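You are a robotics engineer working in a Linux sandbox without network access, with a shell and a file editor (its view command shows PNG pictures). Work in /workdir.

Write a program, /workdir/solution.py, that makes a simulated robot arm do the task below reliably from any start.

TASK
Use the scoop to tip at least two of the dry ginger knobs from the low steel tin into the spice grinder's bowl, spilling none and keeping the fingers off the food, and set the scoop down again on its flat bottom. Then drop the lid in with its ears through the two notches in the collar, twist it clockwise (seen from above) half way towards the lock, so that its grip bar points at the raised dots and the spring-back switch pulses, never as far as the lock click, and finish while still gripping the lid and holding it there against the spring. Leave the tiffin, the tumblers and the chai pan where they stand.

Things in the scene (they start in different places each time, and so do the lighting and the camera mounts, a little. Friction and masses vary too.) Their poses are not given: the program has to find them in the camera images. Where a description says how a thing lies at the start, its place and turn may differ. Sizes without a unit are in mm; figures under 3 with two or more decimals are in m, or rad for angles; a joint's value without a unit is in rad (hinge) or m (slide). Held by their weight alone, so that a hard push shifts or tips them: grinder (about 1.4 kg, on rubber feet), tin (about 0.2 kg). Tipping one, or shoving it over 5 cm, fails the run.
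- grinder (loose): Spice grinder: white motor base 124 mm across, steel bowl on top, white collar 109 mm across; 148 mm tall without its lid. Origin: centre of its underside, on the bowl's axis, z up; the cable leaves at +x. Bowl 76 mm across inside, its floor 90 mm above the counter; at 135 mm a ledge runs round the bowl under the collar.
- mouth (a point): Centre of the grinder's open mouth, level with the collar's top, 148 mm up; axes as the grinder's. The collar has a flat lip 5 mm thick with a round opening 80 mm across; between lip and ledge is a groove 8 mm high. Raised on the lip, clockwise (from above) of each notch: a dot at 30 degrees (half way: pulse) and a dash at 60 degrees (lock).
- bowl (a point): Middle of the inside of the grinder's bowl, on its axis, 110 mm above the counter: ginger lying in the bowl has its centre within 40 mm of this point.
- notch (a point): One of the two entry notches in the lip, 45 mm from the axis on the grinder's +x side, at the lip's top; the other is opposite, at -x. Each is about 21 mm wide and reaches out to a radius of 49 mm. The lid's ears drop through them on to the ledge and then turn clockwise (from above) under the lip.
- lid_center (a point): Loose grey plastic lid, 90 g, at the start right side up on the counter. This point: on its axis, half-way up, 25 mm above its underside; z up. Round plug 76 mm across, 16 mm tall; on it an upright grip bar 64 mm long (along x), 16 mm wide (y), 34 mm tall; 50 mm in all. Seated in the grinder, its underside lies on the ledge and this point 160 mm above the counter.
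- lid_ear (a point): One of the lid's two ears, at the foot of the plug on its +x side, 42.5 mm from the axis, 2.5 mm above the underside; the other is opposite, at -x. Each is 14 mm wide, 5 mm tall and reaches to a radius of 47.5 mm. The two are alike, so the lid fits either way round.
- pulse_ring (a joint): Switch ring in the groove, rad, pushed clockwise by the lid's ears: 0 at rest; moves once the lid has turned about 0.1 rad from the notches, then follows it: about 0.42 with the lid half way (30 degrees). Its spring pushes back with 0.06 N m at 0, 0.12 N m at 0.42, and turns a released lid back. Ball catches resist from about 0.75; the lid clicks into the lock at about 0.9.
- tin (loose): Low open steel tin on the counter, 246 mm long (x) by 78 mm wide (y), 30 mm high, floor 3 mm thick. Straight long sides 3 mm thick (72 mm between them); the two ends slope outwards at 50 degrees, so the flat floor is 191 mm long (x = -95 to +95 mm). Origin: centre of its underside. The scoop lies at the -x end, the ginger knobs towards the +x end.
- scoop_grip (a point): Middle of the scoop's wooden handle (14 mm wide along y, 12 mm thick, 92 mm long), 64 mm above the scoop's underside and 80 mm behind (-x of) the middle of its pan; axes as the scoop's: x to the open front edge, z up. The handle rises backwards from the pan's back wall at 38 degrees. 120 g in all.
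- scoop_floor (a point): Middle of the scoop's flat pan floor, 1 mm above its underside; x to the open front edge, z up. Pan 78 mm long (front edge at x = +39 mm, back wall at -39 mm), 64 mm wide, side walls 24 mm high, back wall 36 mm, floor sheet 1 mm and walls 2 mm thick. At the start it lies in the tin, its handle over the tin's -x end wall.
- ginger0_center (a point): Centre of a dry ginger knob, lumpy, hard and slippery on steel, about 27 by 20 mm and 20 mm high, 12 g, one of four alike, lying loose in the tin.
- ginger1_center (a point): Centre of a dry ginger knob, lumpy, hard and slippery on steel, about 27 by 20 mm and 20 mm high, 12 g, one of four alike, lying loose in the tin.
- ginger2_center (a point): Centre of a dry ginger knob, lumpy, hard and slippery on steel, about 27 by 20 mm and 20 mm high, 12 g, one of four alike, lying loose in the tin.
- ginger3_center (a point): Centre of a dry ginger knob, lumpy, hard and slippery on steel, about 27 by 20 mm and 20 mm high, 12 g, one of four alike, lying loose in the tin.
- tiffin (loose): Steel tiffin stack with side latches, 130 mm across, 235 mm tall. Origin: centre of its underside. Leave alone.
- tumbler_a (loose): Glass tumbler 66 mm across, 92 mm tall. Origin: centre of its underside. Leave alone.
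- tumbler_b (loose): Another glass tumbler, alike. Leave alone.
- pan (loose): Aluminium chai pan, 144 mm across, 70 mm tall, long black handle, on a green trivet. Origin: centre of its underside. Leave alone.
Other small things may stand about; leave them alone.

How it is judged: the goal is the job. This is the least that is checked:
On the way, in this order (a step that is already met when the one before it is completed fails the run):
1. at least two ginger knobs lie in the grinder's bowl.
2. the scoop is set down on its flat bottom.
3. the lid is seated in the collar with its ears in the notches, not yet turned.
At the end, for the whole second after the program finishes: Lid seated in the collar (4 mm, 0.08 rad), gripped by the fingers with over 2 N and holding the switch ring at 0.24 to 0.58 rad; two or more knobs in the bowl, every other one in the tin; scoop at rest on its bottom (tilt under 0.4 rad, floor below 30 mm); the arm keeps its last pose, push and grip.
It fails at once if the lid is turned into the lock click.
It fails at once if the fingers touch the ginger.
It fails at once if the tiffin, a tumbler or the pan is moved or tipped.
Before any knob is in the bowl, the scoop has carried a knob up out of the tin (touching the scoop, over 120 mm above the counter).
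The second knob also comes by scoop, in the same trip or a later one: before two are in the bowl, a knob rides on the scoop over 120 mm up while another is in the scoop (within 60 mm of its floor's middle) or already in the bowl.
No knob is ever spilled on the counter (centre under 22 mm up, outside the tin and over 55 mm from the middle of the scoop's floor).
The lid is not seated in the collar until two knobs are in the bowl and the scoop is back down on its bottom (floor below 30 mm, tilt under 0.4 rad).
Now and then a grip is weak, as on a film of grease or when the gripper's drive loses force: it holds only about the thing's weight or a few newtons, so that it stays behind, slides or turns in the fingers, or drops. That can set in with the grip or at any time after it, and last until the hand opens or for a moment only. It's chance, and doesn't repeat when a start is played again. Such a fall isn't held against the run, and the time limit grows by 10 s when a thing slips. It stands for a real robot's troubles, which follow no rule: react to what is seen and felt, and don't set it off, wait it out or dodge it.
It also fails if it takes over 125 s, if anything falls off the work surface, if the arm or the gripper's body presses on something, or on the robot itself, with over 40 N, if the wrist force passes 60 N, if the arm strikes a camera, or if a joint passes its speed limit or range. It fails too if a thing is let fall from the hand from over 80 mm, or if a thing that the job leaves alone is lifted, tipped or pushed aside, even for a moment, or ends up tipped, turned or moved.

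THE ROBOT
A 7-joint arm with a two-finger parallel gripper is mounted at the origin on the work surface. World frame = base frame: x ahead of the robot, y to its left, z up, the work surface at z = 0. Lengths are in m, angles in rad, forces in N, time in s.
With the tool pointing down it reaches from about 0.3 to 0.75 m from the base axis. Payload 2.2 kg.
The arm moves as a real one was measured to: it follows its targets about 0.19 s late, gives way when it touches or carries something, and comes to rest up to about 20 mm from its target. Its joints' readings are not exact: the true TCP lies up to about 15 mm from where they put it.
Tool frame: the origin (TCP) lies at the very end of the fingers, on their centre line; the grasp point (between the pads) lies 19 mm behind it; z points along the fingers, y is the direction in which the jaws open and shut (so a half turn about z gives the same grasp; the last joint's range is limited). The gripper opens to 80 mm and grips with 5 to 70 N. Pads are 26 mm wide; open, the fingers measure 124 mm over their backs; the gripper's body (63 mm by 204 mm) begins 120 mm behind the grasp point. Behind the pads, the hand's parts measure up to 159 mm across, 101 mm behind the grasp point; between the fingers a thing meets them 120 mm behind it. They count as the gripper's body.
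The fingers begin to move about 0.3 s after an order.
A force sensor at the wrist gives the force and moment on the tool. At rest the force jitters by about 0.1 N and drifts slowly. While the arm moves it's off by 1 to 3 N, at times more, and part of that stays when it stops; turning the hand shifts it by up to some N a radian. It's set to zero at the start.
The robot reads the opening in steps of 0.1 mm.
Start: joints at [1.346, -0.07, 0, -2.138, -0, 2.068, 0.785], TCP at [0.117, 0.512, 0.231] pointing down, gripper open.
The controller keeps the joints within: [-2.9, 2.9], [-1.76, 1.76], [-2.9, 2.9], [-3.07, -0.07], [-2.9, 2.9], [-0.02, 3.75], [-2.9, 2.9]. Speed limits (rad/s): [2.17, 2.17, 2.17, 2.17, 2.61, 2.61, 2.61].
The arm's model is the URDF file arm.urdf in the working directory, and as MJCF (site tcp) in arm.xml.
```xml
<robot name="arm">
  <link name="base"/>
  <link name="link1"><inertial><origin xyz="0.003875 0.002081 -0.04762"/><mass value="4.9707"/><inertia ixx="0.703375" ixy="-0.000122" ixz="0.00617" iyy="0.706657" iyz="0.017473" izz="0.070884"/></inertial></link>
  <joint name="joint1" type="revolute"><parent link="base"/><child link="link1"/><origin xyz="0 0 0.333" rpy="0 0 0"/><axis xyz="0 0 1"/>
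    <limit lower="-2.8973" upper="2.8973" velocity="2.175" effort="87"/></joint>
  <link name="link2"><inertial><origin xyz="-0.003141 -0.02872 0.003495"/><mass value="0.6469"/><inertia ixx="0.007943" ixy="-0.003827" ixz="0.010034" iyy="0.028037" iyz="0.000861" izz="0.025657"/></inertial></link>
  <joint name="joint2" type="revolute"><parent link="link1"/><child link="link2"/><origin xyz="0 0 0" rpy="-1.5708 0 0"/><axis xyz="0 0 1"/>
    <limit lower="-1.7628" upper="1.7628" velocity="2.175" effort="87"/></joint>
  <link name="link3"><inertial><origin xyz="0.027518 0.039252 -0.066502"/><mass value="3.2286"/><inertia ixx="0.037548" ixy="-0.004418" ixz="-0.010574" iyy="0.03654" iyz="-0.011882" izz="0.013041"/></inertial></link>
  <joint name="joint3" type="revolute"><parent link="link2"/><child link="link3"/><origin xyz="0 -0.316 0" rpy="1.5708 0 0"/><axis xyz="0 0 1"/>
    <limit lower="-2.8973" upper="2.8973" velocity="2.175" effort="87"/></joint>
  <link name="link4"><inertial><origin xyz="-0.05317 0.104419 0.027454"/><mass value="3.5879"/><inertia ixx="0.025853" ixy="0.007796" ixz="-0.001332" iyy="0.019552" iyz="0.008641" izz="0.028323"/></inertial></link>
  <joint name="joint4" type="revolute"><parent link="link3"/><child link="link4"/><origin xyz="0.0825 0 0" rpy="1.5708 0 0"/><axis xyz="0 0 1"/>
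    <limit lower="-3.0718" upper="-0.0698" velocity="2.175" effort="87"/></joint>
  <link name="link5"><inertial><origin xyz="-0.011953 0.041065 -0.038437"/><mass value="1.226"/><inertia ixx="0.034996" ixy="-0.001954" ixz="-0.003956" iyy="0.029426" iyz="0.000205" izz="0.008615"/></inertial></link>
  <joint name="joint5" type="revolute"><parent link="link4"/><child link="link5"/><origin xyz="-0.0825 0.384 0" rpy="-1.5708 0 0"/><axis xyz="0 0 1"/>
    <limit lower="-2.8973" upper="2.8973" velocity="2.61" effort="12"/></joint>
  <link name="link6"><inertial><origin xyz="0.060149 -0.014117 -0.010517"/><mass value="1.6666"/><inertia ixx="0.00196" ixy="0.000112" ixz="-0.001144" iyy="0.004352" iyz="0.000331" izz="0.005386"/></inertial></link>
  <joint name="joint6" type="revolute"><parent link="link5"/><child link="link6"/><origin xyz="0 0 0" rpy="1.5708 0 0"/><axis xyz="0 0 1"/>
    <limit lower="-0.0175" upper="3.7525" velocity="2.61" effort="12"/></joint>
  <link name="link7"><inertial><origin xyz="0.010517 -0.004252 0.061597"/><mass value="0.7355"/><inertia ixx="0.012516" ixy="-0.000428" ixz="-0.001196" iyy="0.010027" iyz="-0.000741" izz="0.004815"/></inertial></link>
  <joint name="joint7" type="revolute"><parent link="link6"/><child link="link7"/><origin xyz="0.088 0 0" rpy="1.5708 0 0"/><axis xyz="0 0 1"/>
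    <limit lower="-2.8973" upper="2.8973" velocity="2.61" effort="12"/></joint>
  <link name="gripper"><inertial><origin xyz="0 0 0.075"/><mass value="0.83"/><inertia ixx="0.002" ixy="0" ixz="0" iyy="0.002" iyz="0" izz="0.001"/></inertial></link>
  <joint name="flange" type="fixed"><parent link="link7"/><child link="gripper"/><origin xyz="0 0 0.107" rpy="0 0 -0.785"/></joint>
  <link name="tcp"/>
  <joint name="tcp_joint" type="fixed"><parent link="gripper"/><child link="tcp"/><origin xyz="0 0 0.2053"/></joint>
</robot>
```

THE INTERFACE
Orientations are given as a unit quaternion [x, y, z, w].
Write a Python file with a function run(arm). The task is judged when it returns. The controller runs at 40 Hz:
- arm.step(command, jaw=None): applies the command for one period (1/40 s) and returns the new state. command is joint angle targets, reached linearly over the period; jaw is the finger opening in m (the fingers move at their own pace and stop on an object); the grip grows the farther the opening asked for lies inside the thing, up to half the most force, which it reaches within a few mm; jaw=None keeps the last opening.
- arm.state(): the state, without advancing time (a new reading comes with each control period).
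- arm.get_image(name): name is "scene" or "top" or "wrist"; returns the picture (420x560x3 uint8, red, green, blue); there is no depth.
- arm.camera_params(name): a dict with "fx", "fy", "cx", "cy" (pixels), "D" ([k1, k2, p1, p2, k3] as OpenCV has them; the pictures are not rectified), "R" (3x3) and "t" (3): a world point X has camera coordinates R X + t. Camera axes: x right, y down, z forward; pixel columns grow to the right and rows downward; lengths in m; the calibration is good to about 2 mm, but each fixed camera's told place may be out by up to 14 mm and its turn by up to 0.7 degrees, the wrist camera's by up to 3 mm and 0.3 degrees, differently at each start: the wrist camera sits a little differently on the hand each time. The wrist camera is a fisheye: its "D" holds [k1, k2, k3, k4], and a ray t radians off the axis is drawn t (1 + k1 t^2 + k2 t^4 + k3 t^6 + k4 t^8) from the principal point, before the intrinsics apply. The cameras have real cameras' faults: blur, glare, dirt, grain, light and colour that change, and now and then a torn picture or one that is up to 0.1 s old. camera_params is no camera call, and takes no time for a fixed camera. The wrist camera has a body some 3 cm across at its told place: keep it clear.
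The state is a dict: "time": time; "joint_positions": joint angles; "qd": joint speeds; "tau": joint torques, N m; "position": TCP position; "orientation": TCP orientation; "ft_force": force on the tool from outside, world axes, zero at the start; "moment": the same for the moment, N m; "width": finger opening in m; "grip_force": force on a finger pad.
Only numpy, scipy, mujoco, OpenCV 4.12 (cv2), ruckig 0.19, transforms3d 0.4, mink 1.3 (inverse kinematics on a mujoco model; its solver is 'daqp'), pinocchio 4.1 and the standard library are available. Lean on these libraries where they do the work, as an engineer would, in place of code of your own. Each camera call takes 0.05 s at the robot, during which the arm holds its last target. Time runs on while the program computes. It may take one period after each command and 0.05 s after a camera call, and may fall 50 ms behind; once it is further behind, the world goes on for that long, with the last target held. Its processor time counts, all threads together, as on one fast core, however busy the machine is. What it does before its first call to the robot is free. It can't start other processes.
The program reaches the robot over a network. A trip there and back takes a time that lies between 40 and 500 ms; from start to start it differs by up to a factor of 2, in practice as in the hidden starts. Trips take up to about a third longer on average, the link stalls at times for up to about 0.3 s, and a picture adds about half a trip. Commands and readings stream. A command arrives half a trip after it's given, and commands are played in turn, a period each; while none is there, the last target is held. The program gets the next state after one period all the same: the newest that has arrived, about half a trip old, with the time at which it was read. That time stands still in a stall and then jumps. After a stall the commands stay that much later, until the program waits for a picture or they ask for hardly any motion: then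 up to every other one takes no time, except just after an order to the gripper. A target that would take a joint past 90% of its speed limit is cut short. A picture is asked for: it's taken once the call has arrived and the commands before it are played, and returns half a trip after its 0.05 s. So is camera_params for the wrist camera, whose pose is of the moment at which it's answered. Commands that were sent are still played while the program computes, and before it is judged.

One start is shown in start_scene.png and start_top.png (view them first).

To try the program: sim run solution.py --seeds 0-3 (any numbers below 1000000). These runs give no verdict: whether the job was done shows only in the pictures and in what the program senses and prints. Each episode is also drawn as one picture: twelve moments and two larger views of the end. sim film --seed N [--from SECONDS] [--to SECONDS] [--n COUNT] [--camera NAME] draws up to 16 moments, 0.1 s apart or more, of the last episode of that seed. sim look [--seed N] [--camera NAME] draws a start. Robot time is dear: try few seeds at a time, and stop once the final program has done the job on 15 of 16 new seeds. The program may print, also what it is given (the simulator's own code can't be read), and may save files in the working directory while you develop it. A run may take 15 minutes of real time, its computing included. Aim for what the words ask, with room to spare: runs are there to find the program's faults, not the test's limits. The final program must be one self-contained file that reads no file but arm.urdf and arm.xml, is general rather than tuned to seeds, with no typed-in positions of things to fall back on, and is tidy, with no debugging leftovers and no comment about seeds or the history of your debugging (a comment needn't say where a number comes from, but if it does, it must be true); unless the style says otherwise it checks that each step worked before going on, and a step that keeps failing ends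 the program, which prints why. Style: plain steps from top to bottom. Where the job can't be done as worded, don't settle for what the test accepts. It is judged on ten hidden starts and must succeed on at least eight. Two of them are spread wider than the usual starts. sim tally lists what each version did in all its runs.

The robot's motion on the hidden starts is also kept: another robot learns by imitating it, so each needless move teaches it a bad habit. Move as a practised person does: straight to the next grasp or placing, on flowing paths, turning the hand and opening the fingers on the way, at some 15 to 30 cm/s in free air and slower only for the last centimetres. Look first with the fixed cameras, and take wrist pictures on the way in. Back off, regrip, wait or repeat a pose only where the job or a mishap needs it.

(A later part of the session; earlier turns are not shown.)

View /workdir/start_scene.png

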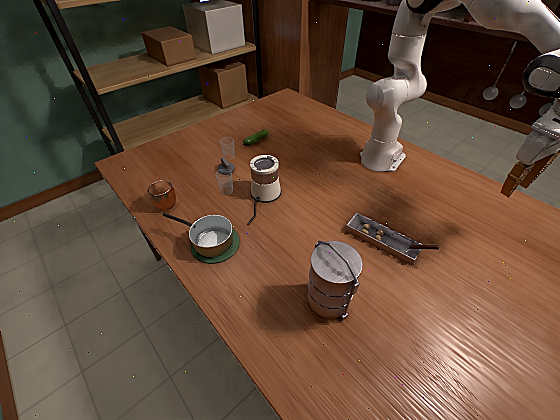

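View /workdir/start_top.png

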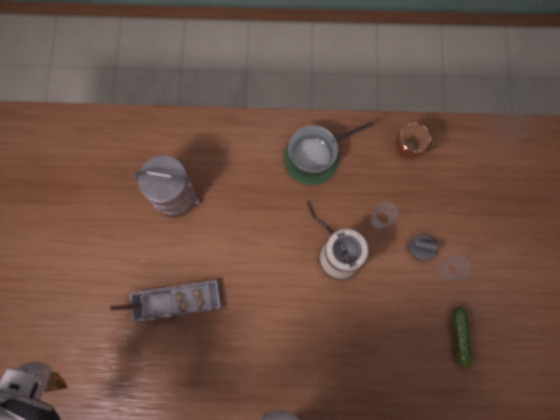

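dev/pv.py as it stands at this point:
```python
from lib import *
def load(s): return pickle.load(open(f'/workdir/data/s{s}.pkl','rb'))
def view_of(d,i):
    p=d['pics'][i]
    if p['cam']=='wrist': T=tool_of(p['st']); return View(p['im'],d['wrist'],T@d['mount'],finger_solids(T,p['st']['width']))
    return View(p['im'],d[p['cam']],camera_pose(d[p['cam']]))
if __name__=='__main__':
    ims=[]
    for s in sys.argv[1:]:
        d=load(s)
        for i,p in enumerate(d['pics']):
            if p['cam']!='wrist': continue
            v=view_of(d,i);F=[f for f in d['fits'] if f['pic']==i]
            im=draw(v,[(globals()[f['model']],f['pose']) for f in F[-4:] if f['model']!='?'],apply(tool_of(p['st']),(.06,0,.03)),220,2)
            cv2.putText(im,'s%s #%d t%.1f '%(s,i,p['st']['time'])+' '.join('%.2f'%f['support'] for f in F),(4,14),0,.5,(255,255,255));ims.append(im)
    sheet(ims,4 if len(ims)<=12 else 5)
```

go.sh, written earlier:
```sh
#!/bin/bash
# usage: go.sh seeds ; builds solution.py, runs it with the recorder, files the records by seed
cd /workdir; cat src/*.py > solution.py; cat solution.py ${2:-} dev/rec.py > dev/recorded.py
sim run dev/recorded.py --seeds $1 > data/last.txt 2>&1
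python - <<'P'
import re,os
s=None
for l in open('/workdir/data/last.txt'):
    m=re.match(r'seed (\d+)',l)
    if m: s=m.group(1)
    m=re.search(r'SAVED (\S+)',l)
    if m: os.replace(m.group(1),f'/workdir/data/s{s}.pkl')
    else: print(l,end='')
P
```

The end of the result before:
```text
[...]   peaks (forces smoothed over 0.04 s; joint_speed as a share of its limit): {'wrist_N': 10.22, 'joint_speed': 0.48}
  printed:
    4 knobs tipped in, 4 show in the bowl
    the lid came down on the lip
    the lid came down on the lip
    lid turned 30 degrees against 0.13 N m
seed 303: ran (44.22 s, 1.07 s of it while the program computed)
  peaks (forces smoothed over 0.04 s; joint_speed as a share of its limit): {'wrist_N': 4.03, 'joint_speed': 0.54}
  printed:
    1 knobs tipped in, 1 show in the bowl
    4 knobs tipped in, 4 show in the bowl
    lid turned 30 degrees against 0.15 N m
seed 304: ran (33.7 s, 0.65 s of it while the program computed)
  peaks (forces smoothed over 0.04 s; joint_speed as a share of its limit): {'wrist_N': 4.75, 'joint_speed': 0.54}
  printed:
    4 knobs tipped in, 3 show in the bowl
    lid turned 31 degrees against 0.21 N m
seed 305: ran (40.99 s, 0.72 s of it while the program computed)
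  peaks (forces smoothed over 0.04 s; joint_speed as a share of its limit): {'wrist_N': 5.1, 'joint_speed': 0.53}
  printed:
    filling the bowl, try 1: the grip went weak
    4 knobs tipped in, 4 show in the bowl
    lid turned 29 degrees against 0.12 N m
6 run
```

```bash
cd /workdir && sim film --seed 303 --from 8 --to 30.5 --n 16 --camera wrist; sim film --seed 305 --from 6 --to 24.75 --n 16 --camera wrist; cp pics/film_*_302.png pics/keep302.png; dev/go.sh 302 | grep -v drawn; python - <<'E'
import sys;sys.path.insert(0,'/workdir/dev')
from pv import *
m=mujoco.MjModel.from_xml_path('arm.xml');D=mujoco.MjData(m)
def fk(q):
    D.qpos[:]=q;mujoco.mj_kinematics(m,D);T=np.eye(4);T[:3,:3]=D.site_xmat[0].reshape(3,3);T[:3,3]=D.site_xpos[0];return T
for s in (302,203,204,102,31,33,9,3,4,5,7,11,25,26,39,41,51,53,54):
    d=load(s);P=d['pics'];L=d['log']
    e=[i for i,p in enumerate(P) if 'pulse' in p['where']][0];H=[i for i,p in enumerate(P) if 'seat_lid' in p['where'] and i<e]
    for h in H:
        G=P[h+1]['job']['grinder'] if 'seat_lid' in P[h+1]['where'] or h+1==e else None
        if G is None: continue
        grip=P[h+1]['job']['grip'];R=[inv(G)@tool_of(l)@inv(grip) for l in L[P[h]['k']:P[h+1]['k']]]
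        k=[k for k in range(8,len(R)) if R[k][2,3]<.1505];k=k[0] if k else -1
        C=[f for f in d['fits'] if f['pic']==h+1 and f['model']=='COLLAR'][-1]['pose']
        print(s,h,'at lip',R[k][:3,3]*1e3,'yaw %.1f pitch %.1f'%(wrap(heading(R[k]),np.pi)/DEG,pitch_of(R[k])/DEG),'last',R[-1][:3,3]*1e3,'next collar fit',(inv(G)@C)[:3,3]*1e3,'%.1f'%(wrap(heading(inv(G)@C),np.pi)/DEG),'IN' if h+1==e else 'miss')
E
```

```text
picture: /workdir/pics/part_7_303.png
picture: /workdir/pics/part_8_305.png
seed 302: ran (34.23 s, 0.72 s of it while the program computed)
  peaks (forces smoothed over 0.04 s; joint_speed as a share of its limit): {'wrist_N': 3.47, 'joint_speed': 0.48}
  printed:
    4 knobs tipped in, 4 show in the bowl
    lid turned 31 degrees against 0.12 N m
    end grip 35 mz 0.13
    hold [20 24  8  0  5  4] weak []
1 run
302 9 at lip [ -0.3  -0.2 149.4] yaw -0.1 pitch 0.0 last [  0.1   1.7 132.6] next collar fit [-0.5  2.3  0.2] 0.9 IN
203 9 at lip [ -0.5  -0.5 150.5] yaw 0.0 pitch 0.1 last [  1.2  -0.7 149.4] next collar fit [-0.1  0.2  0. ] -0.2 miss
203 10 at lip [  1.3  -0.9 149.3] yaw 0.3 pitch -0.3 last [  1.   -0.3 149.4] next collar fit [-0.   0.2 -0.1] -0.1 miss
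203 14 at lip [ -0.8  -0.5 149.7] yaw 0.0 pitch 0.1 last [ -0.6   1.1 134.6] next collar fit [-0.4  1.1  0.3] 0.6 IN
204 9 at lip [ -0.3  -0.4 149.5] yaw -0.2 pitch 0.0 last [  0.3   0.9 132.9] next collar fit [-0.1  0.9  0. ] 0.2 IN
102 9 at lip [ -0.4  -0.  150.3] yaw -0.1 pitch 0.1 last [ -0.1   0.3 132.2] next collar fit [-0.2  0.3  0. ] 0.0 IN
31 9 at lip [  0.1  -0.1 149.5] yaw -0.1 pitch -0.1 last [  0.    0.2 135. ] next collar fit [-1.3  0.5  0.3] 1.2 IN
33 12 at lip [ -0.3  -0.6 149.8] yaw -0.0 pitch 0.1 last [ -1.9  -0.2 135. ] next collar fit [-0.8 -0.6  0.6] 0.5 IN
9 9 at lip [ -1.   -1.2 150.5] yaw 0.0 pitch 0.1 last [ -1.6  -0.9 135.2] next collar fit [-1.4 -0.9  1.1] 0.7 IN
3 9 at lip [ -0.6  -0.8 147.8] yaw -0.1 pitch 0.0 last [ -0.4   0.5 133.6] next collar fit [-0.4  0.8  0.2] 0.5 IN
4 9 at lip [ -0.2  -0.5 150.1] yaw -0.1 pitch 0.1 last [ -0.2  -0.1 134. ] next collar fit [-0.8  0.3 -0. ] 0.1 IN
5 9 at lip [ -0.1  -0.4 149.5] yaw -0.2 pitch -0.0 last [ -0.1  -0.8 133.9] next collar fit [-0.8 -0.2 -0.1] 0.2 IN
7 9 at lip [ -0.4  -1.3 150. ] yaw 0.0 pitch 0.1 last [ -0.3   0.4 133.4] next collar fit [-0.2  0.7  0.5] 0.4 IN
11 9 at lip [ -0.5  -0.5 149.6] yaw -0.1 pitch 0.1 last [ -0.5   1.7 132.9] next collar fit [-0.6  2.1 -0.6] 0.9 IN
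25 9 at lip [  0.5   0.5 149.9] yaw 0.0 pitch -0.0 last [  1.1   0.6 134. ] next collar fit [ 0.3  1.1 -0.2] -0.4 IN
26 9 at lip [ -0.2  -0.7 149.3] yaw -0.0 pitch 0.1 last [  0.1   2.  136.1] next collar fit [0.6 2.2 0.1] 0.3 IN
39 9 at lip [ -1.3  -0.5 149.7] yaw -0.0 pitch 0.1 last [ -0.3   0.3 137.3] next collar fit [-1.3  0.4 -0.3] 0.4 IN
41 9 at lip [ -0.4   0.3 149.3] yaw -0.0 pitch -0.0 last [ -0.    0.4 133.8] next collar fit [-0.1  0.2 -0.1] -0.5 IN
51 13 at lip [ -0.8   0.4 150. ] yaw 0.0 pitch 0.1 last [ -1.9  -2.9 137.2] next collar fit [-4.  -1.8 -0. ] -0.7 IN
53 13 at lip [ -1.4  -0.4 148. ] yaw -0.1 pitch -0.1 last [ -1.2  -0.5 145.6] next collar fit [ 0.8 -0.1  0. ] 0.5 miss
53 14 at lip [ -2.   -0.4 145.6] yaw -0.6 pitch -0.1 last [  0.7   0.1 145.9] next collar fit [-0.2  0.1 -0.4] 0.2 miss
53 18 at lip [ -1.1  -0.  149.7] yaw -0.1 pitch -0.1 last [  0.5   0.1 132.8] next collar fit [0.3 0.2 0. ] -0.8 IN
```

View /workdir/pics/part_7_303.png

View /workdir/pics/part_8_305.png

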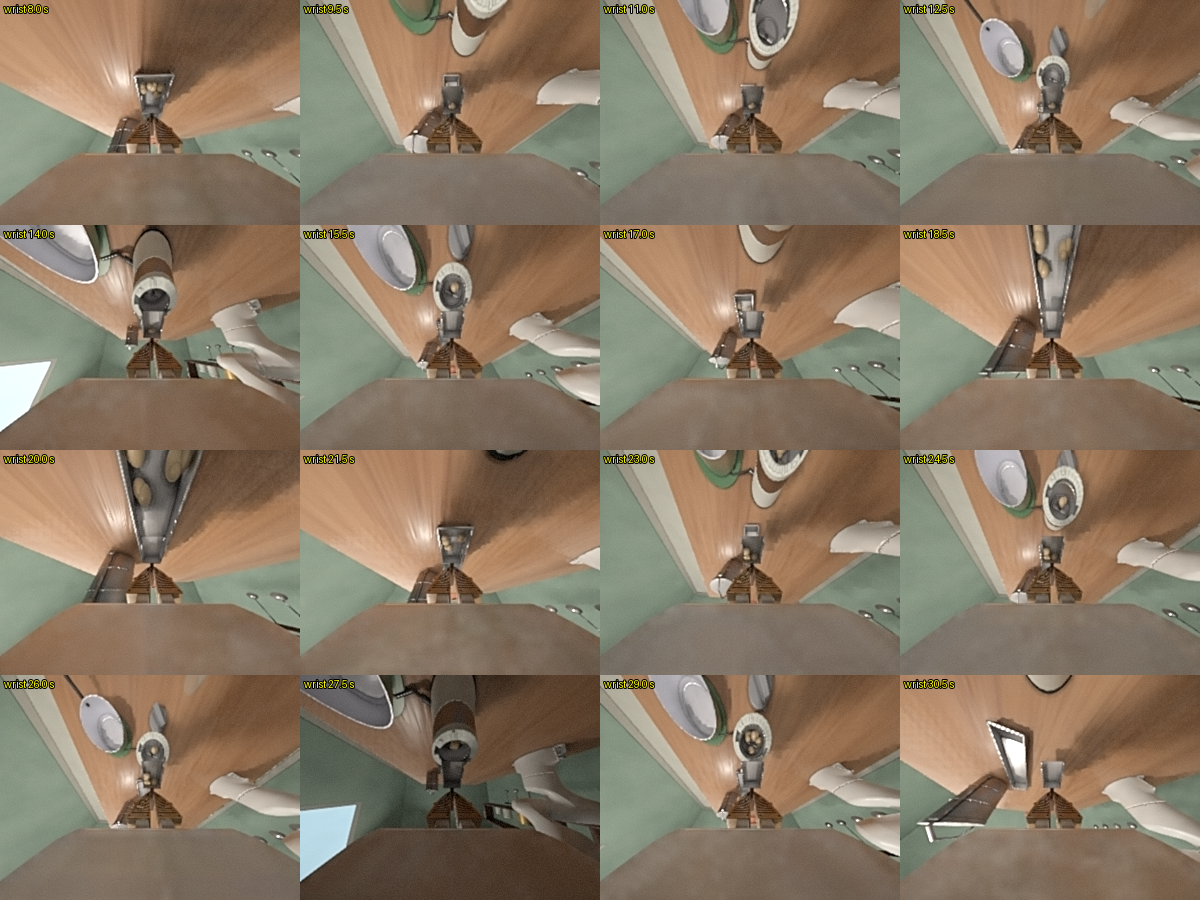

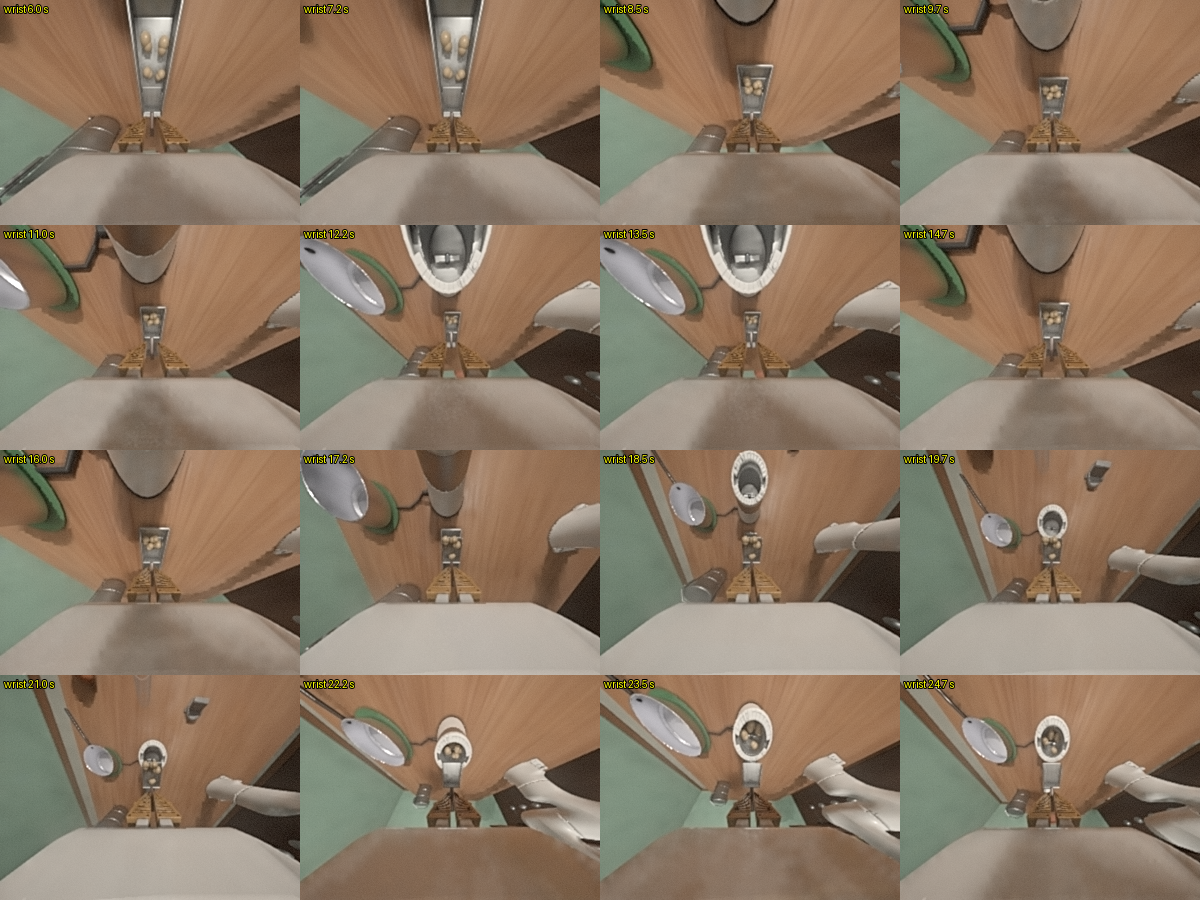

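```bash
cd /workdir && md5sum solution.py; sim run solution.py --seeds 306-310 | grep -v drawn; sim run solution.py --seeds 311-315 | grep -v drawn; sim tally | tail -5
```

```text
16e3164d1b889a6a05d16977770be8e0  solution.py
seed 306: ran (34.65 s, 0.72 s of it while the program computed)
  peaks (forces smoothed over 0.04 s; joint_speed as a share of its limit): {'wrist_N': 4.98, 'joint_speed': 0.54}
  printed:
    stopped: the scoop doesn't bring two knobs into the bowl
seed 307: ran (33.36 s, 0.77 s of it while the program computed)
  peaks (forces smoothed over 0.04 s; joint_speed as a share of its limit): {'wrist_N': 3.8, 'joint_speed': 0.54}
  printed:
    4 knobs tipped in, 4 show in the bowl
    lid turned 30 degrees against 0.20 N m
seed 308: ran (34.27 s, 0.78 s of it while the program computed)
  peaks (forces smoothed over 0.04 s; joint_speed as a share of its limit): {'wrist_N': 3.76, 'joint_speed': 0.57}
  printed:
    4 knobs tipped in, 4 show in the bowl
    lid turned 30 degrees against 0.13 N m
seed 309: ran (33.05 s, 0.97 s of it while the program computed)
  peaks (forces smoothed over 0.04 s; joint_speed as a share of its limit): {'wrist_N': 5.39, 'joint_speed': 0.57}
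  printed:
    3 knobs tipped in, 3 show in the bowl
    lid turned 30 degrees against 0.13 N m
seed 310: ran (34.83 s, 1.06 s of it while the program computed)
  peaks (forces smoothed over 0.04 s; joint_speed as a share of its limit): {'wrist_N': 6.16, 'joint_speed': 0.52}
  printed:
    3 knobs tipped in, 3 show in the bowl
    lid turned 31 degrees against 0.11 N m
5 run
seed 311: ran (35.02 s, 0.68 s of it while the program computed)
  peaks (forces smoothed over 0.04 s; joint_speed as a share of its limit): {'wrist_N': 4.15, 'joint_speed': 0.54}
  printed:
    2 knobs tipped in, 2 show in the bowl
    lid turned 30 degrees against 0.18 N m
seed 312: ran (31.62 s, 0.89 s of it while the program computed)
  peaks (forces smoothed over 0.04 s; joint_speed as a share of its limit): {'wrist_N': 4.92, 'joint_speed': 0.52}
  printed:
    4 knobs tipped in, 4 show in the bowl
    lid turned 30 degrees against 0.13 N m
seed 313: ran (35.35 s, 0.76 s of it while the program computed)
  peaks (forces smoothed over 0.04 s; joint_speed as a share of its limit): {'wrist_N': 3.29, 'joint_speed': 0.53}
  printed:
    4 knobs tipped in, 2 show in the bowl
    lid turned 30 degrees against 0.14 N m
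seed 314: ran (32.32 s, 1.21 s of it while the program computed)
  peaks (forces smoothed over 0.04 s; joint_speed as a share of its limit): {'wrist_N': 5.96, 'joint_speed': 0.54}
  printed:
    0 knobs tipped in, 3 show in the bowl
    lid turned 29 degrees against 0.14 N m
seed 315: ran (33.06 s, 0.78 s of it while the program computed)
  peaks (forces smoothed over 0.04 s; joint_speed as a share of its limit): {'wrist_N': 4.98, 'joint_speed': 0.56}
  printed:
    3 knobs tipped in, 4 show in the bowl
    lid turned 30 degrees against 0.15 N m
5 run
version 15, dev/recorded.py: 1 runs, on seeds 102; peak wrist force 4 N, highest fall 45 mm, largest shift of a thing to be left alone 0 mm
version 16, solution.py: 6 runs, on seeds 200-205; peak wrist force 8 N, highest fall 52 mm, largest shift of a thing to be left alone 0 mm
version 17, dev/recorded.py: 2 runs, on seeds 203-204; peak wrist force 13 N, highest fall 52 mm, largest shift of a thing to be left alone 0 mm
version 18, solution.py as it stands: 16 runs, on seeds 300-315; peak wrist force 10 N, highest fall 56 mm, largest shift of a thing to be left alone 0 mm
version 19, dev/recorded.py: 1 runs, on seeds 302; peak wrist force 4 N, highest fall 41 mm, largest shift of a thing to be left alone 0 mm
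```

```bash
cd /workdir && sim film --seed 306 --from 6 --to 34 --n 16 --camera wrist; cp $(ls -t pics/part_*306.png | head -1) pics/c.png; mkdir -p keep; cp pics/film_*_3[01]?.png keep/; dev/go.sh 306,314 | grep -v drawn; python dev/pv.py 306 314
```

View /workdir/pics/c.png

View /workdir/pics/a.png

```text
picture: /workdir/pics/part_9_306.png
seed 306: ran (85.85 s, 2.23 s of it while the program computed)
  peaks (forces smoothed over 0.04 s; joint_speed as a share of its limit): {'wrist_N': 12.98, 'joint_speed': 0.55}
  printed:
    filling the bowl, try 1: the scoop turned in the fingers
    filling the bowl, try 2: the fingers closed on nothing
    1 knobs tipped in, 0 show in the bowl
    filling the bowl, try 3: the scoop in the fingers can't be made out
    filling the bowl, try 4: the scoop turned in the fingers
    stopped: filling the bowl went wrong 4 times
    end grip 35 mz -0.06
    hold [20 44  0  0  0  0] weak []
seed 314: ran (46.58 s, 1.06 s of it while the program computed)
  peaks (forces smoothed over 0.04 s; joint_speed as a share of its limit): {'wrist_N': 5.51, 'joint_speed': 0.54}
  printed:
    1 knobs tipped in, 1 show in the bowl
    1 knobs tipped in, 3 show in the bowl
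    lid turned 29 degrees against 0.15 N m
    end grip 35 mz 0.14
    hold [20 44  4  0  0  0] weak []
2 run
```

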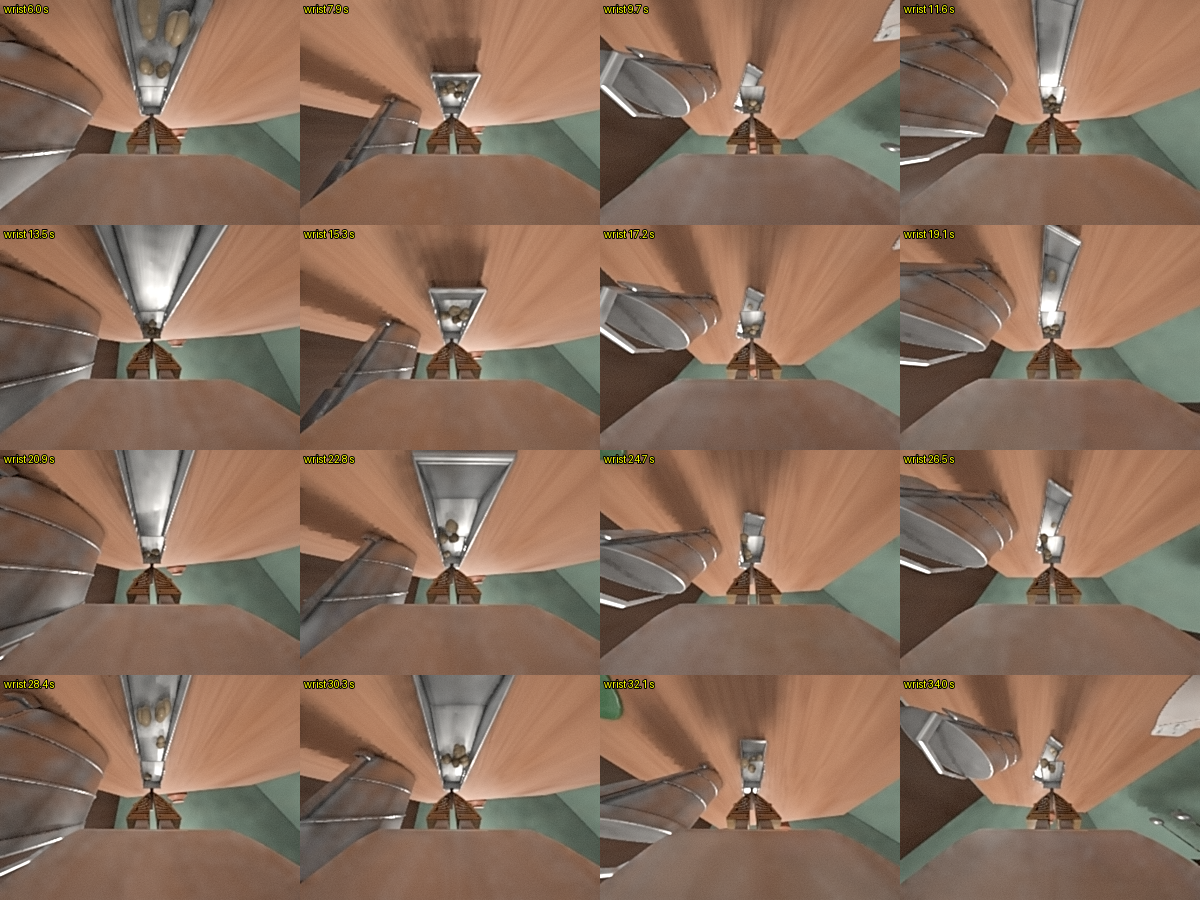

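```text
read_image /workdir/pics/a.png failed: ret.returncode=1, ret.stderr=b'convert: the picture is 2200x4400 pixels; each side may be at most 4096\n'
```

```bash
cd /workdir && cat > dev/t12.py <<'E'
from pv import *
ims=[]
for s,I in ((306,range(1,11)),(314,range(1,6))):
    d=load(s)
    for i in I:
        p=d['pics'][i];F=[f for f in d['fits'] if f['pic']==i and f['model']=='SCOOP'];v=view_of(d,i)
        im=draw(v,[(SCOOP,f['pose']) for f in F[:3]],apply(tool_of(p['st']),(.06,0,.01)),210,2,1)
        cv2.putText(im,'s%s #%d %s '%(s,i,p['where'][-3])+' '.join('%.2f'%f['support'] for f in F),(4,14),0,.5,(255,255,255));ims.append(im)
sheet(ims,5)
E
python dev/t12.py
```

View /workdir/pics/a.png

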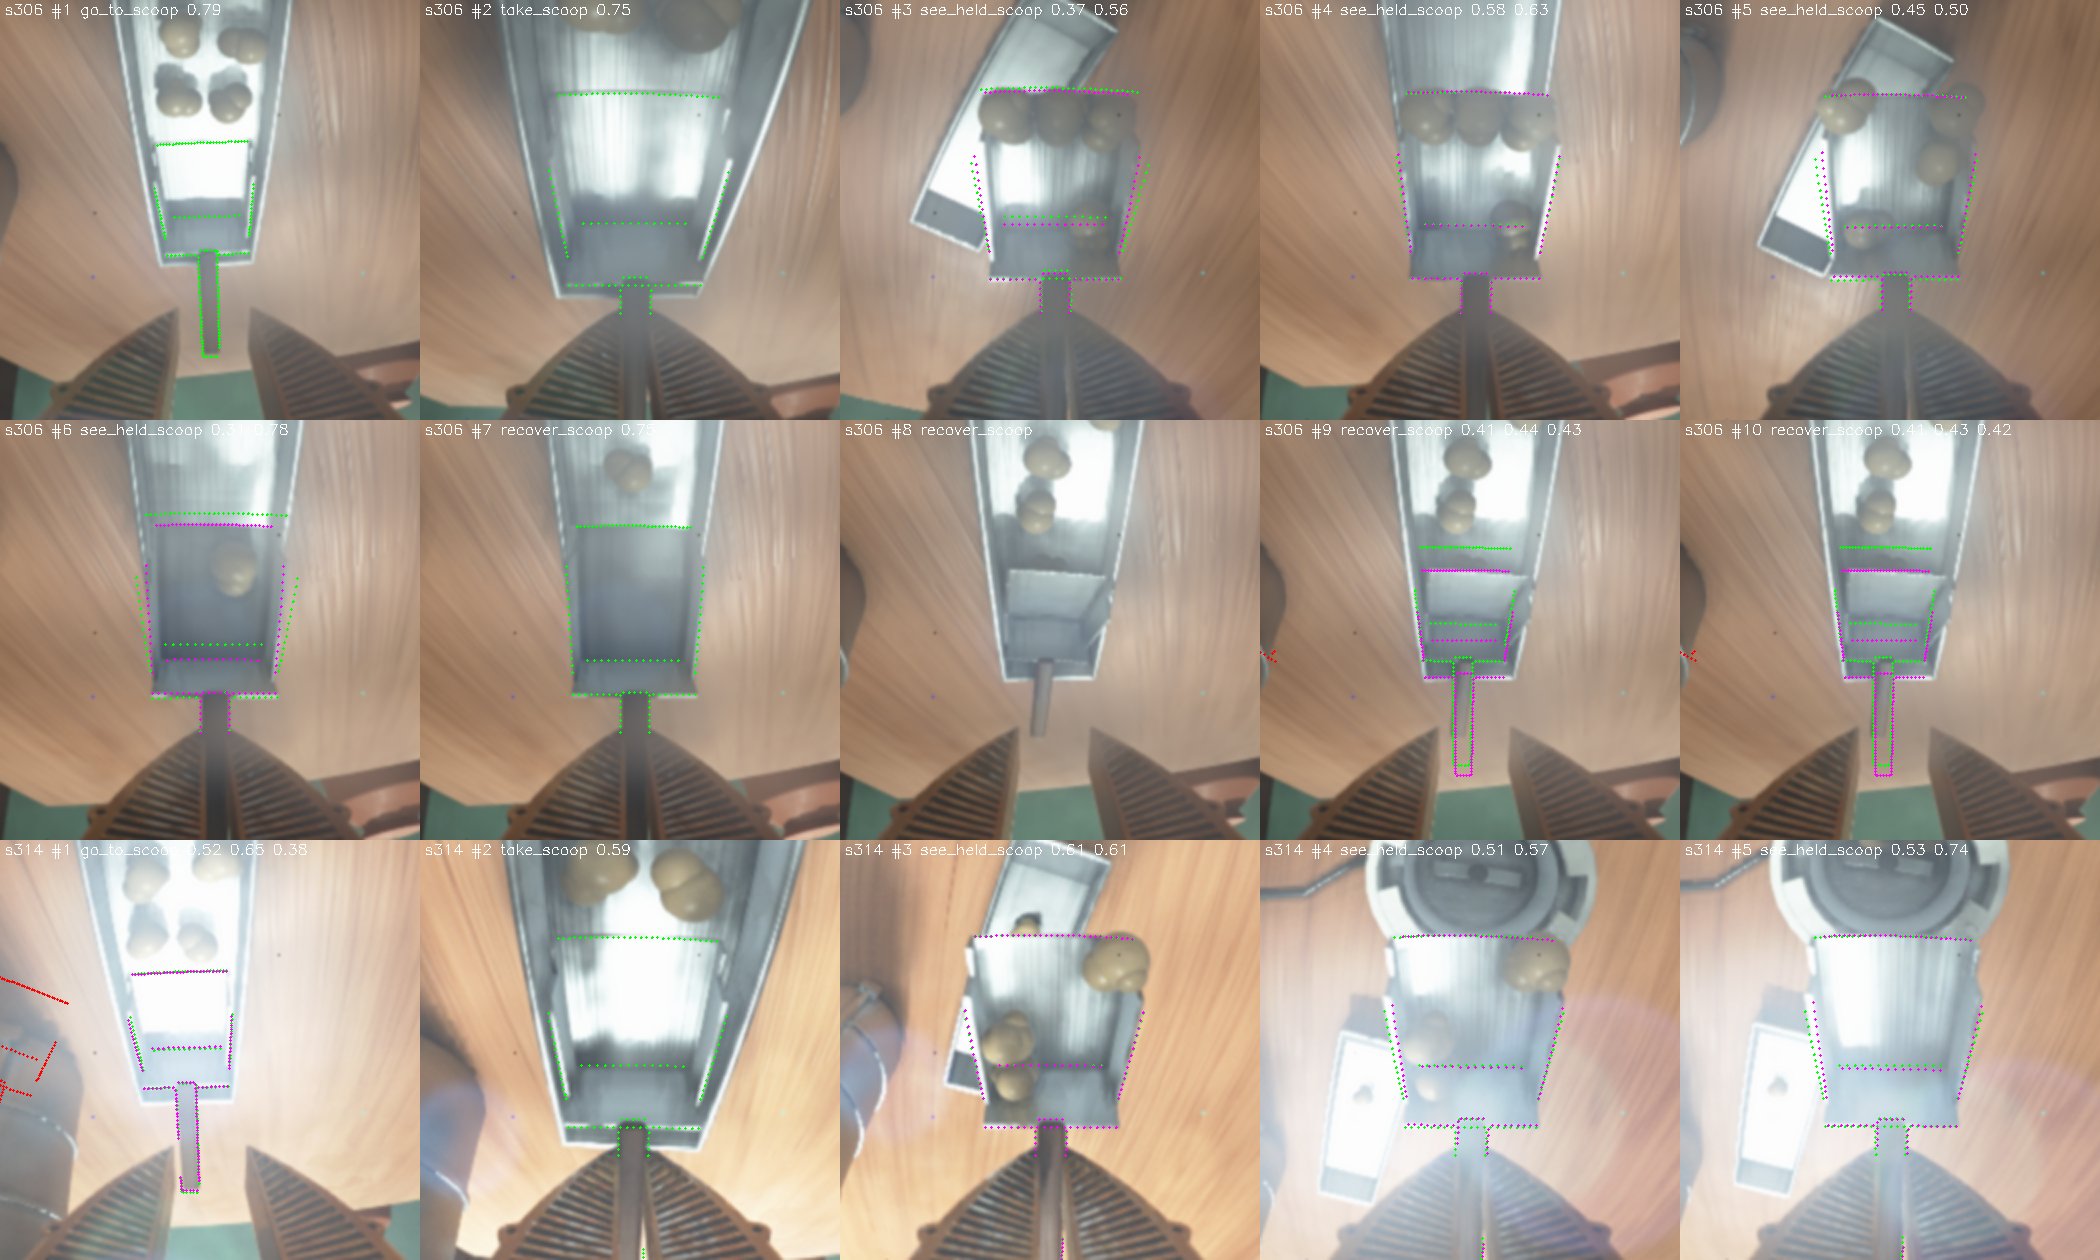

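```bash
cd /workdir && cat > dev/t13.py <<'E'
from pv import *
def veil(view,frame):
    x,y=np.meshgrid(*[np.arange(-0.054,0.054,.003)]*2,indexing='ij');u=view.project(apply(frame,np.dstack([x,y,0*x]))).reshape(-1,2)
    (x0,y0),(x1,y1)=np.clip([u.min(0)-30,u.max(0)+30],0,(560,420)).astype(int);p=view.rgb[y0:y1,x0:x1]
    return np.percentile(p.min(2),1),np.median(p)
def yel(view,frame,inside,k):
    x,y=np.meshgrid(*[np.arange(-0.054,0.054,.0015)]*2,indexing='ij');rgb=view.colours(view.project(apply(frame,np.dstack([x,y,0*x]))));r=inside(x,y)
    ch=0.4*rgb[...,0]+0.6*rgb[...,1]-rgb[...,2];dark,med=veil(view,frame)
    lev=np.maximum(rgb.mean(2)-k*dark,8);ye=(ch-k*dark*np.percentile((ch/rgb.mean(2))[r],25))/lev
    st,most=np.percentile(ye[r],(25,96));disc=cv2.getStructuringElement(cv2.MORPH_ELLIPSE,(11,11)).astype(np.float32)
    def cnt(t):
        g=((ye>st+t)&r).astype(np.float32)
        for c in range(4):
            cov=cv2.filter2D(g,-1,disc/disc.sum())+.1*cv2.GaussianBlur(g,(0,0),4);pk=np.unravel_index(cov.argmax(),cov.shape)
            if cov[pk]<.65: return c
            g[np.hypot(x-x[pk],y-y[pk])<.016]=0
        return 4
    top=max([t for t in np.arange(0,.8,.02) if cnt(t)],default=0)
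    return top,cnt(max(.14,.45*(most-st))),cnt(max(.14,.35*(most-st))),dark/med
C=[]
for s in (306,314,302,203,204,102,31,33,9,3,4,5,7,11,25,26,39,41,50,51,52,53,54):
    d=load(s);P=[i for i,p in enumerate(d['pics']) if 'pour' in p['where']]
    for kind,i in ([('full',3),('full',4),('full',5),('full',6),('empty',7),('empty',2)] if s==306 else [('full',P[0]-1),('full',P[0]),('empty',P[1]),('bowl',P[1]+(s==33))]):
        v=view_of(d,i);F=lambda m:max((f for f in d['fits'] if f['pic']==i and f['model']==m),key=lambda f:f['support'])['pose']
        if kind=='bowl':
            G=F('COLLAR');eye=apply(inv(G),v.eye);sc=(eye[2]-.103)/(eye[2]-COLLAR_TOP);mo=eye[:2]*(1-sc);a=(raised(G,.103),lambda x,y:(np.hypot(x,y)<.039)&(np.hypot(x-mo[0],y-mo[1])<.038*sc))
        else:
            S=F('SCOOP');eye=apply(inv(S),v.eye);fr=.036+.01*(eye[0]-.039)/eye[2];a=(S@pose((0,0,.01)),lambda x,y:(x>-.037)&(x<fr)&(abs(y)<.029))
        C.append((kind,s,i,[yel(v,*a,k) for k in (0,.7,.9)]))
for kind in ('full','empty','bowl'):
    print(kind)
    for k,s,i,r in C:
        if k==kind: print('  %3d #%d veil %.2f '%(s,i,r[0][3]),' | '.join('%.2f %d %d'%x[:3] for x in r))
E
python dev/t13.py | column -c 200
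```

```text
bash: column: command not found
```

```bash
cd /workdir && python dev/t13.py
```

```text
full
  306 #3 veil 0.59  0.08 0 0 | 0.18 3 3 | 0.24 4 4
  306 #4 veil 0.62  0.10 0 0 | 0.20 3 3 | 0.26 4 4
  306 #5 veil 0.59  0.10 0 0 | 0.18 3 3 | 0.22 3 3
  306 #6 veil 0.59  0.16 1 1 | 0.26 1 1 | 0.32 1 1
  314 #3 veil 0.57  0.24 2 2 | 0.46 2 2 | 0.60 2 3
  314 #4 veil 0.51  0.20 1 1 | 0.34 1 1 | 0.42 1 2
  302 #3 veil 0.25  0.28 4 4 | 0.36 4 3 | 0.38 4 4
  302 #4 veil 0.29  0.30 4 4 | 0.40 4 4 | 0.46 4 4
  203 #3 veil 0.42  0.34 3 3 | 0.50 3 3 | 0.58 3 3
  203 #4 veil 0.35  0.34 3 3 | 0.46 3 3 | 0.50 3 3
  204 #3 veil 0.34  0.34 4 4 | 0.46 4 4 | 0.50 4 4
  204 #4 veil 0.25  0.38 4 4 | 0.48 4 4 | 0.54 4 4
  102 #3 veil 0.51  0.32 4 4 | 0.44 3 3 | 0.50 3 3
  102 #4 veil 0.50  0.32 4 4 | 0.46 3 3 | 0.54 3 3
   31 #3 veil 0.32  0.30 4 4 | 0.42 4 4 | 0.46 4 4
   31 #4 veil 0.23  0.28 4 4 | 0.32 4 4 | 0.34 4 4
   33 #4 veil 0.25  0.32 3 3 | 0.40 3 3 | 0.42 3 3
   33 #5 veil 0.26  0.36 3 3 | 0.50 3 3 | 0.56 3 3
    9 #3 veil 0.48  0.16 2 2 | 0.26 2 2 | 0.32 2 2
    9 #4 veil 0.47  0.26 2 2 | 0.40 2 2 | 0.48 2 2
    3 #3 veil 0.24  0.32 3 3 | 0.38 3 3 | 0.42 3 3
    3 #4 veil 0.20  0.32 3 3 | 0.38 3 3 | 0.40 3 3
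    4 #3 veil 0.37  0.38 4 4 | 0.56 4 4 | 0.64 4 4
    4 #4 veil 0.38  0.38 4 4 | 0.56 4 4 | 0.66 4 4
    5 #3 veil 0.32  0.36 4 4 | 0.52 4 4 | 0.62 4 4
    5 #4 veil 0.32  0.34 4 4 | 0.50 4 4 | 0.58 4 4
    7 #3 veil 0.37  0.30 3 3 | 0.38 3 3 | 0.42 3 4
    7 #4 veil 0.31  0.32 3 3 | 0.38 3 4 | 0.42 3 4
   11 #3 veil 0.35  0.26 4 4 | 0.34 4 3 | 0.36 4 3
   11 #4 veil 0.35  0.28 4 4 | 0.34 4 3 | 0.38 4 3
   25 #3 veil 0.31  0.32 3 3 | 0.40 3 3 | 0.42 3 3
   25 #4 veil 0.28  0.32 3 3 | 0.38 3 3 | 0.40 3 3
   26 #3 veil 0.57  0.24 4 4 | 0.44 4 4 | 0.54 4 4
   26 #4 veil 0.53  0.30 4 4 | 0.46 4 4 | 0.56 4 4
   39 #3 veil 0.39  0.30 4 4 | 0.44 4 4 | 0.50 4 4
   39 #4 veil 0.42  0.32 4 4 | 0.46 4 4 | 0.52 4 4
   41 #3 veil 0.32  0.32 2 2 | 0.38 2 2 | 0.42 2 2
   41 #4 veil 0.33  0.32 2 2 | 0.40 2 2 | 0.42 2 2
   50 #8 veil 0.32  0.28 4 4 | 0.38 4 4 | 0.44 3 4
   50 #9 veil 0.29  0.26 4 4 | 0.32 4 4 | 0.34 4 4
   51 #7 veil 0.41  0.28 4 4 | 0.38 4 4 | 0.46 4 4
   51 #8 veil 0.42  0.26 4 4 | 0.38 4 4 | 0.44 4 4
   52 #5 veil 0.44  0.32 4 4 | 0.46 4 4 | 0.56 4 4
   52 #6 veil 0.44  0.32 4 4 | 0.46 4 4 | 0.54 4 4
   53 #3 veil 0.46  0.32 2 2 | 0.50 2 3 | 0.62 2 3
   53 #4 veil 0.40  0.32 2 2 | 0.44 2 2 | 0.50 2 2
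   54 #3 veil 0.29  0.34 3 3 | 0.40 3 3 | 0.44 3 3
   54 #4 veil 0.30  0.34 3 3 | 0.42 3 3 | 0.46 3 3
empty
  306 #7 veil 0.60  0.06 0 0 | 0.10 0 0 | 0.12 0 0
  306 #2 veil 0.61  0.06 0 0 | 0.08 0 0 | 0.10 0 0
  314 #5 veil 0.54  0.08 0 0 | 0.12 0 0 | 0.12 0 0
  302 #5 veil 0.28  0.04 0 0 | 0.06 0 0 | 0.06 0 0
  203 #5 veil 0.27  0.00 0 0 | 0.02 0 0 | 0.02 0 0
  204 #5 veil 0.25  0.06 0 0 | 0.10 0 0 | 0.12 0 0
  102 #5 veil 0.48  0.02 0 0 | 0.02 0 0 | 0.02 0 0
   31 #5 veil 0.27  0.02 0 0 | 0.02 0 0 | 0.04 0 0
   33 #6 veil 0.11  0.00 0 0 | 0.00 0 0 | 0.02 0 0
    9 #5 veil 0.56  0.04 0 0 | 0.06 0 0 | 0.08 0 0
    3 #5 veil 0.15  0.04 0 0 | 0.04 0 0 | 0.06 0 0
    4 #5 veil 0.37  0.04 0 0 | 0.06 0 0 | 0.06 0 0
    5 #5 veil 0.25  0.00 0 0 | 0.00 0 0 | 0.00 0 0
    7 #5 veil 0.35  0.02 0 0 | 0.02 0 0 | 0.02 0 0
   11 #5 veil 0.30  0.02 0 0 | 0.02 0 0 | 0.04 0 0
   25 #5 veil 0.23  0.02 0 0 | 0.04 0 0 | 0.04 0 0
   26 #5 veil 0.51  0.02 0 0 | 0.02 0 0 | 0.04 0 0
   39 #5 veil 0.34  0.02 0 0 | 0.04 0 0 | 0.04 0 0
   41 #5 veil 0.21  0.02 0 0 | 0.02 0 0 | 0.02 0 0
   50 #10 veil 0.40  0.04 0 0 | 0.04 0 0 | 0.04 0 0
   51 #9 veil 0.37  0.04 0 0 | 0.10 0 0 | 0.12 0 0
   52 #7 veil 0.42  0.04 0 0 | 0.04 0 0 | 0.06 0 0
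   53 #5 veil 0.40  0.02 0 0 | 0.02 0 0 | 0.04 0 0
   54 #5 veil 0.28  0.00 0 0 | 0.00 0 0 | 0.02 0 0
bowl
  314 #5 veil 0.57  0.20 1 1 | 0.38 1 2 | 0.50 2 2
  302 #5 veil 0.31  0.30 4 4 | 0.46 4 4 | 0.54 4 4
  203 #5 veil 0.33  0.36 3 3 | 0.54 3 3 | 0.68 3 3
  204 #5 veil 0.25  0.38 3 3 | 0.46 3 3 | 0.50 3 3
  102 #5 veil 0.45  0.26 3 3 | 0.44 4 4 | 0.54 4 4
   31 #5 veil 0.21  0.34 4 4 | 0.50 4 4 | 0.54 4 4
   33 #7 veil 0.24  0.34 3 3 | 0.44 3 3 | 0.48 3 3
    9 #5 veil 0.52  0.28 2 2 | 0.48 2 2 | 0.64 2 2
    3 #5 veil 0.23  0.38 3 3 | 0.52 3 3 | 0.58 3 3
    4 #5 veil 0.38  0.36 4 4 | 0.52 4 4 | 0.66 4 4
    5 #5 veil 0.23  0.40 4 4 | 0.66 4 4 | 0.76 4 4
    7 #5 veil 0.33  0.34 3 3 | 0.42 3 3 | 0.48 3 3
   11 #5 veil 0.30  0.34 3 3 | 0.64 3 3 | 0.78 3 3
   25 #5 veil 0.24  0.34 3 3 | 0.48 3 3 | 0.54 3 3
   26 #5 veil 0.54  0.24 4 4 | 0.40 4 4 | 0.50 4 4
   39 #5 veil 0.33  0.32 3 3 | 0.54 3 3 | 0.72 2 3
   41 #5 veil 0.33  0.34 2 2 | 0.56 2 2 | 0.74 2 2
   50 #10 veil 0.31  0.30 4 4 | 0.46 4 4 | 0.52 4 4
   51 #9 veil 0.48  0.32 4 4 | 0.48 4 4 | 0.58 4 4
   52 #7 veil 0.37  0.36 4 4 | 0.58 4 4 | 0.78 4 4
   53 #5 veil 0.31  0.32 2 2 | 0.62 2 2 | 0.78 2 2
   54 #5 veil 0.26  0.34 4 4 | 0.44 4 4 | 0.50 4 4
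```

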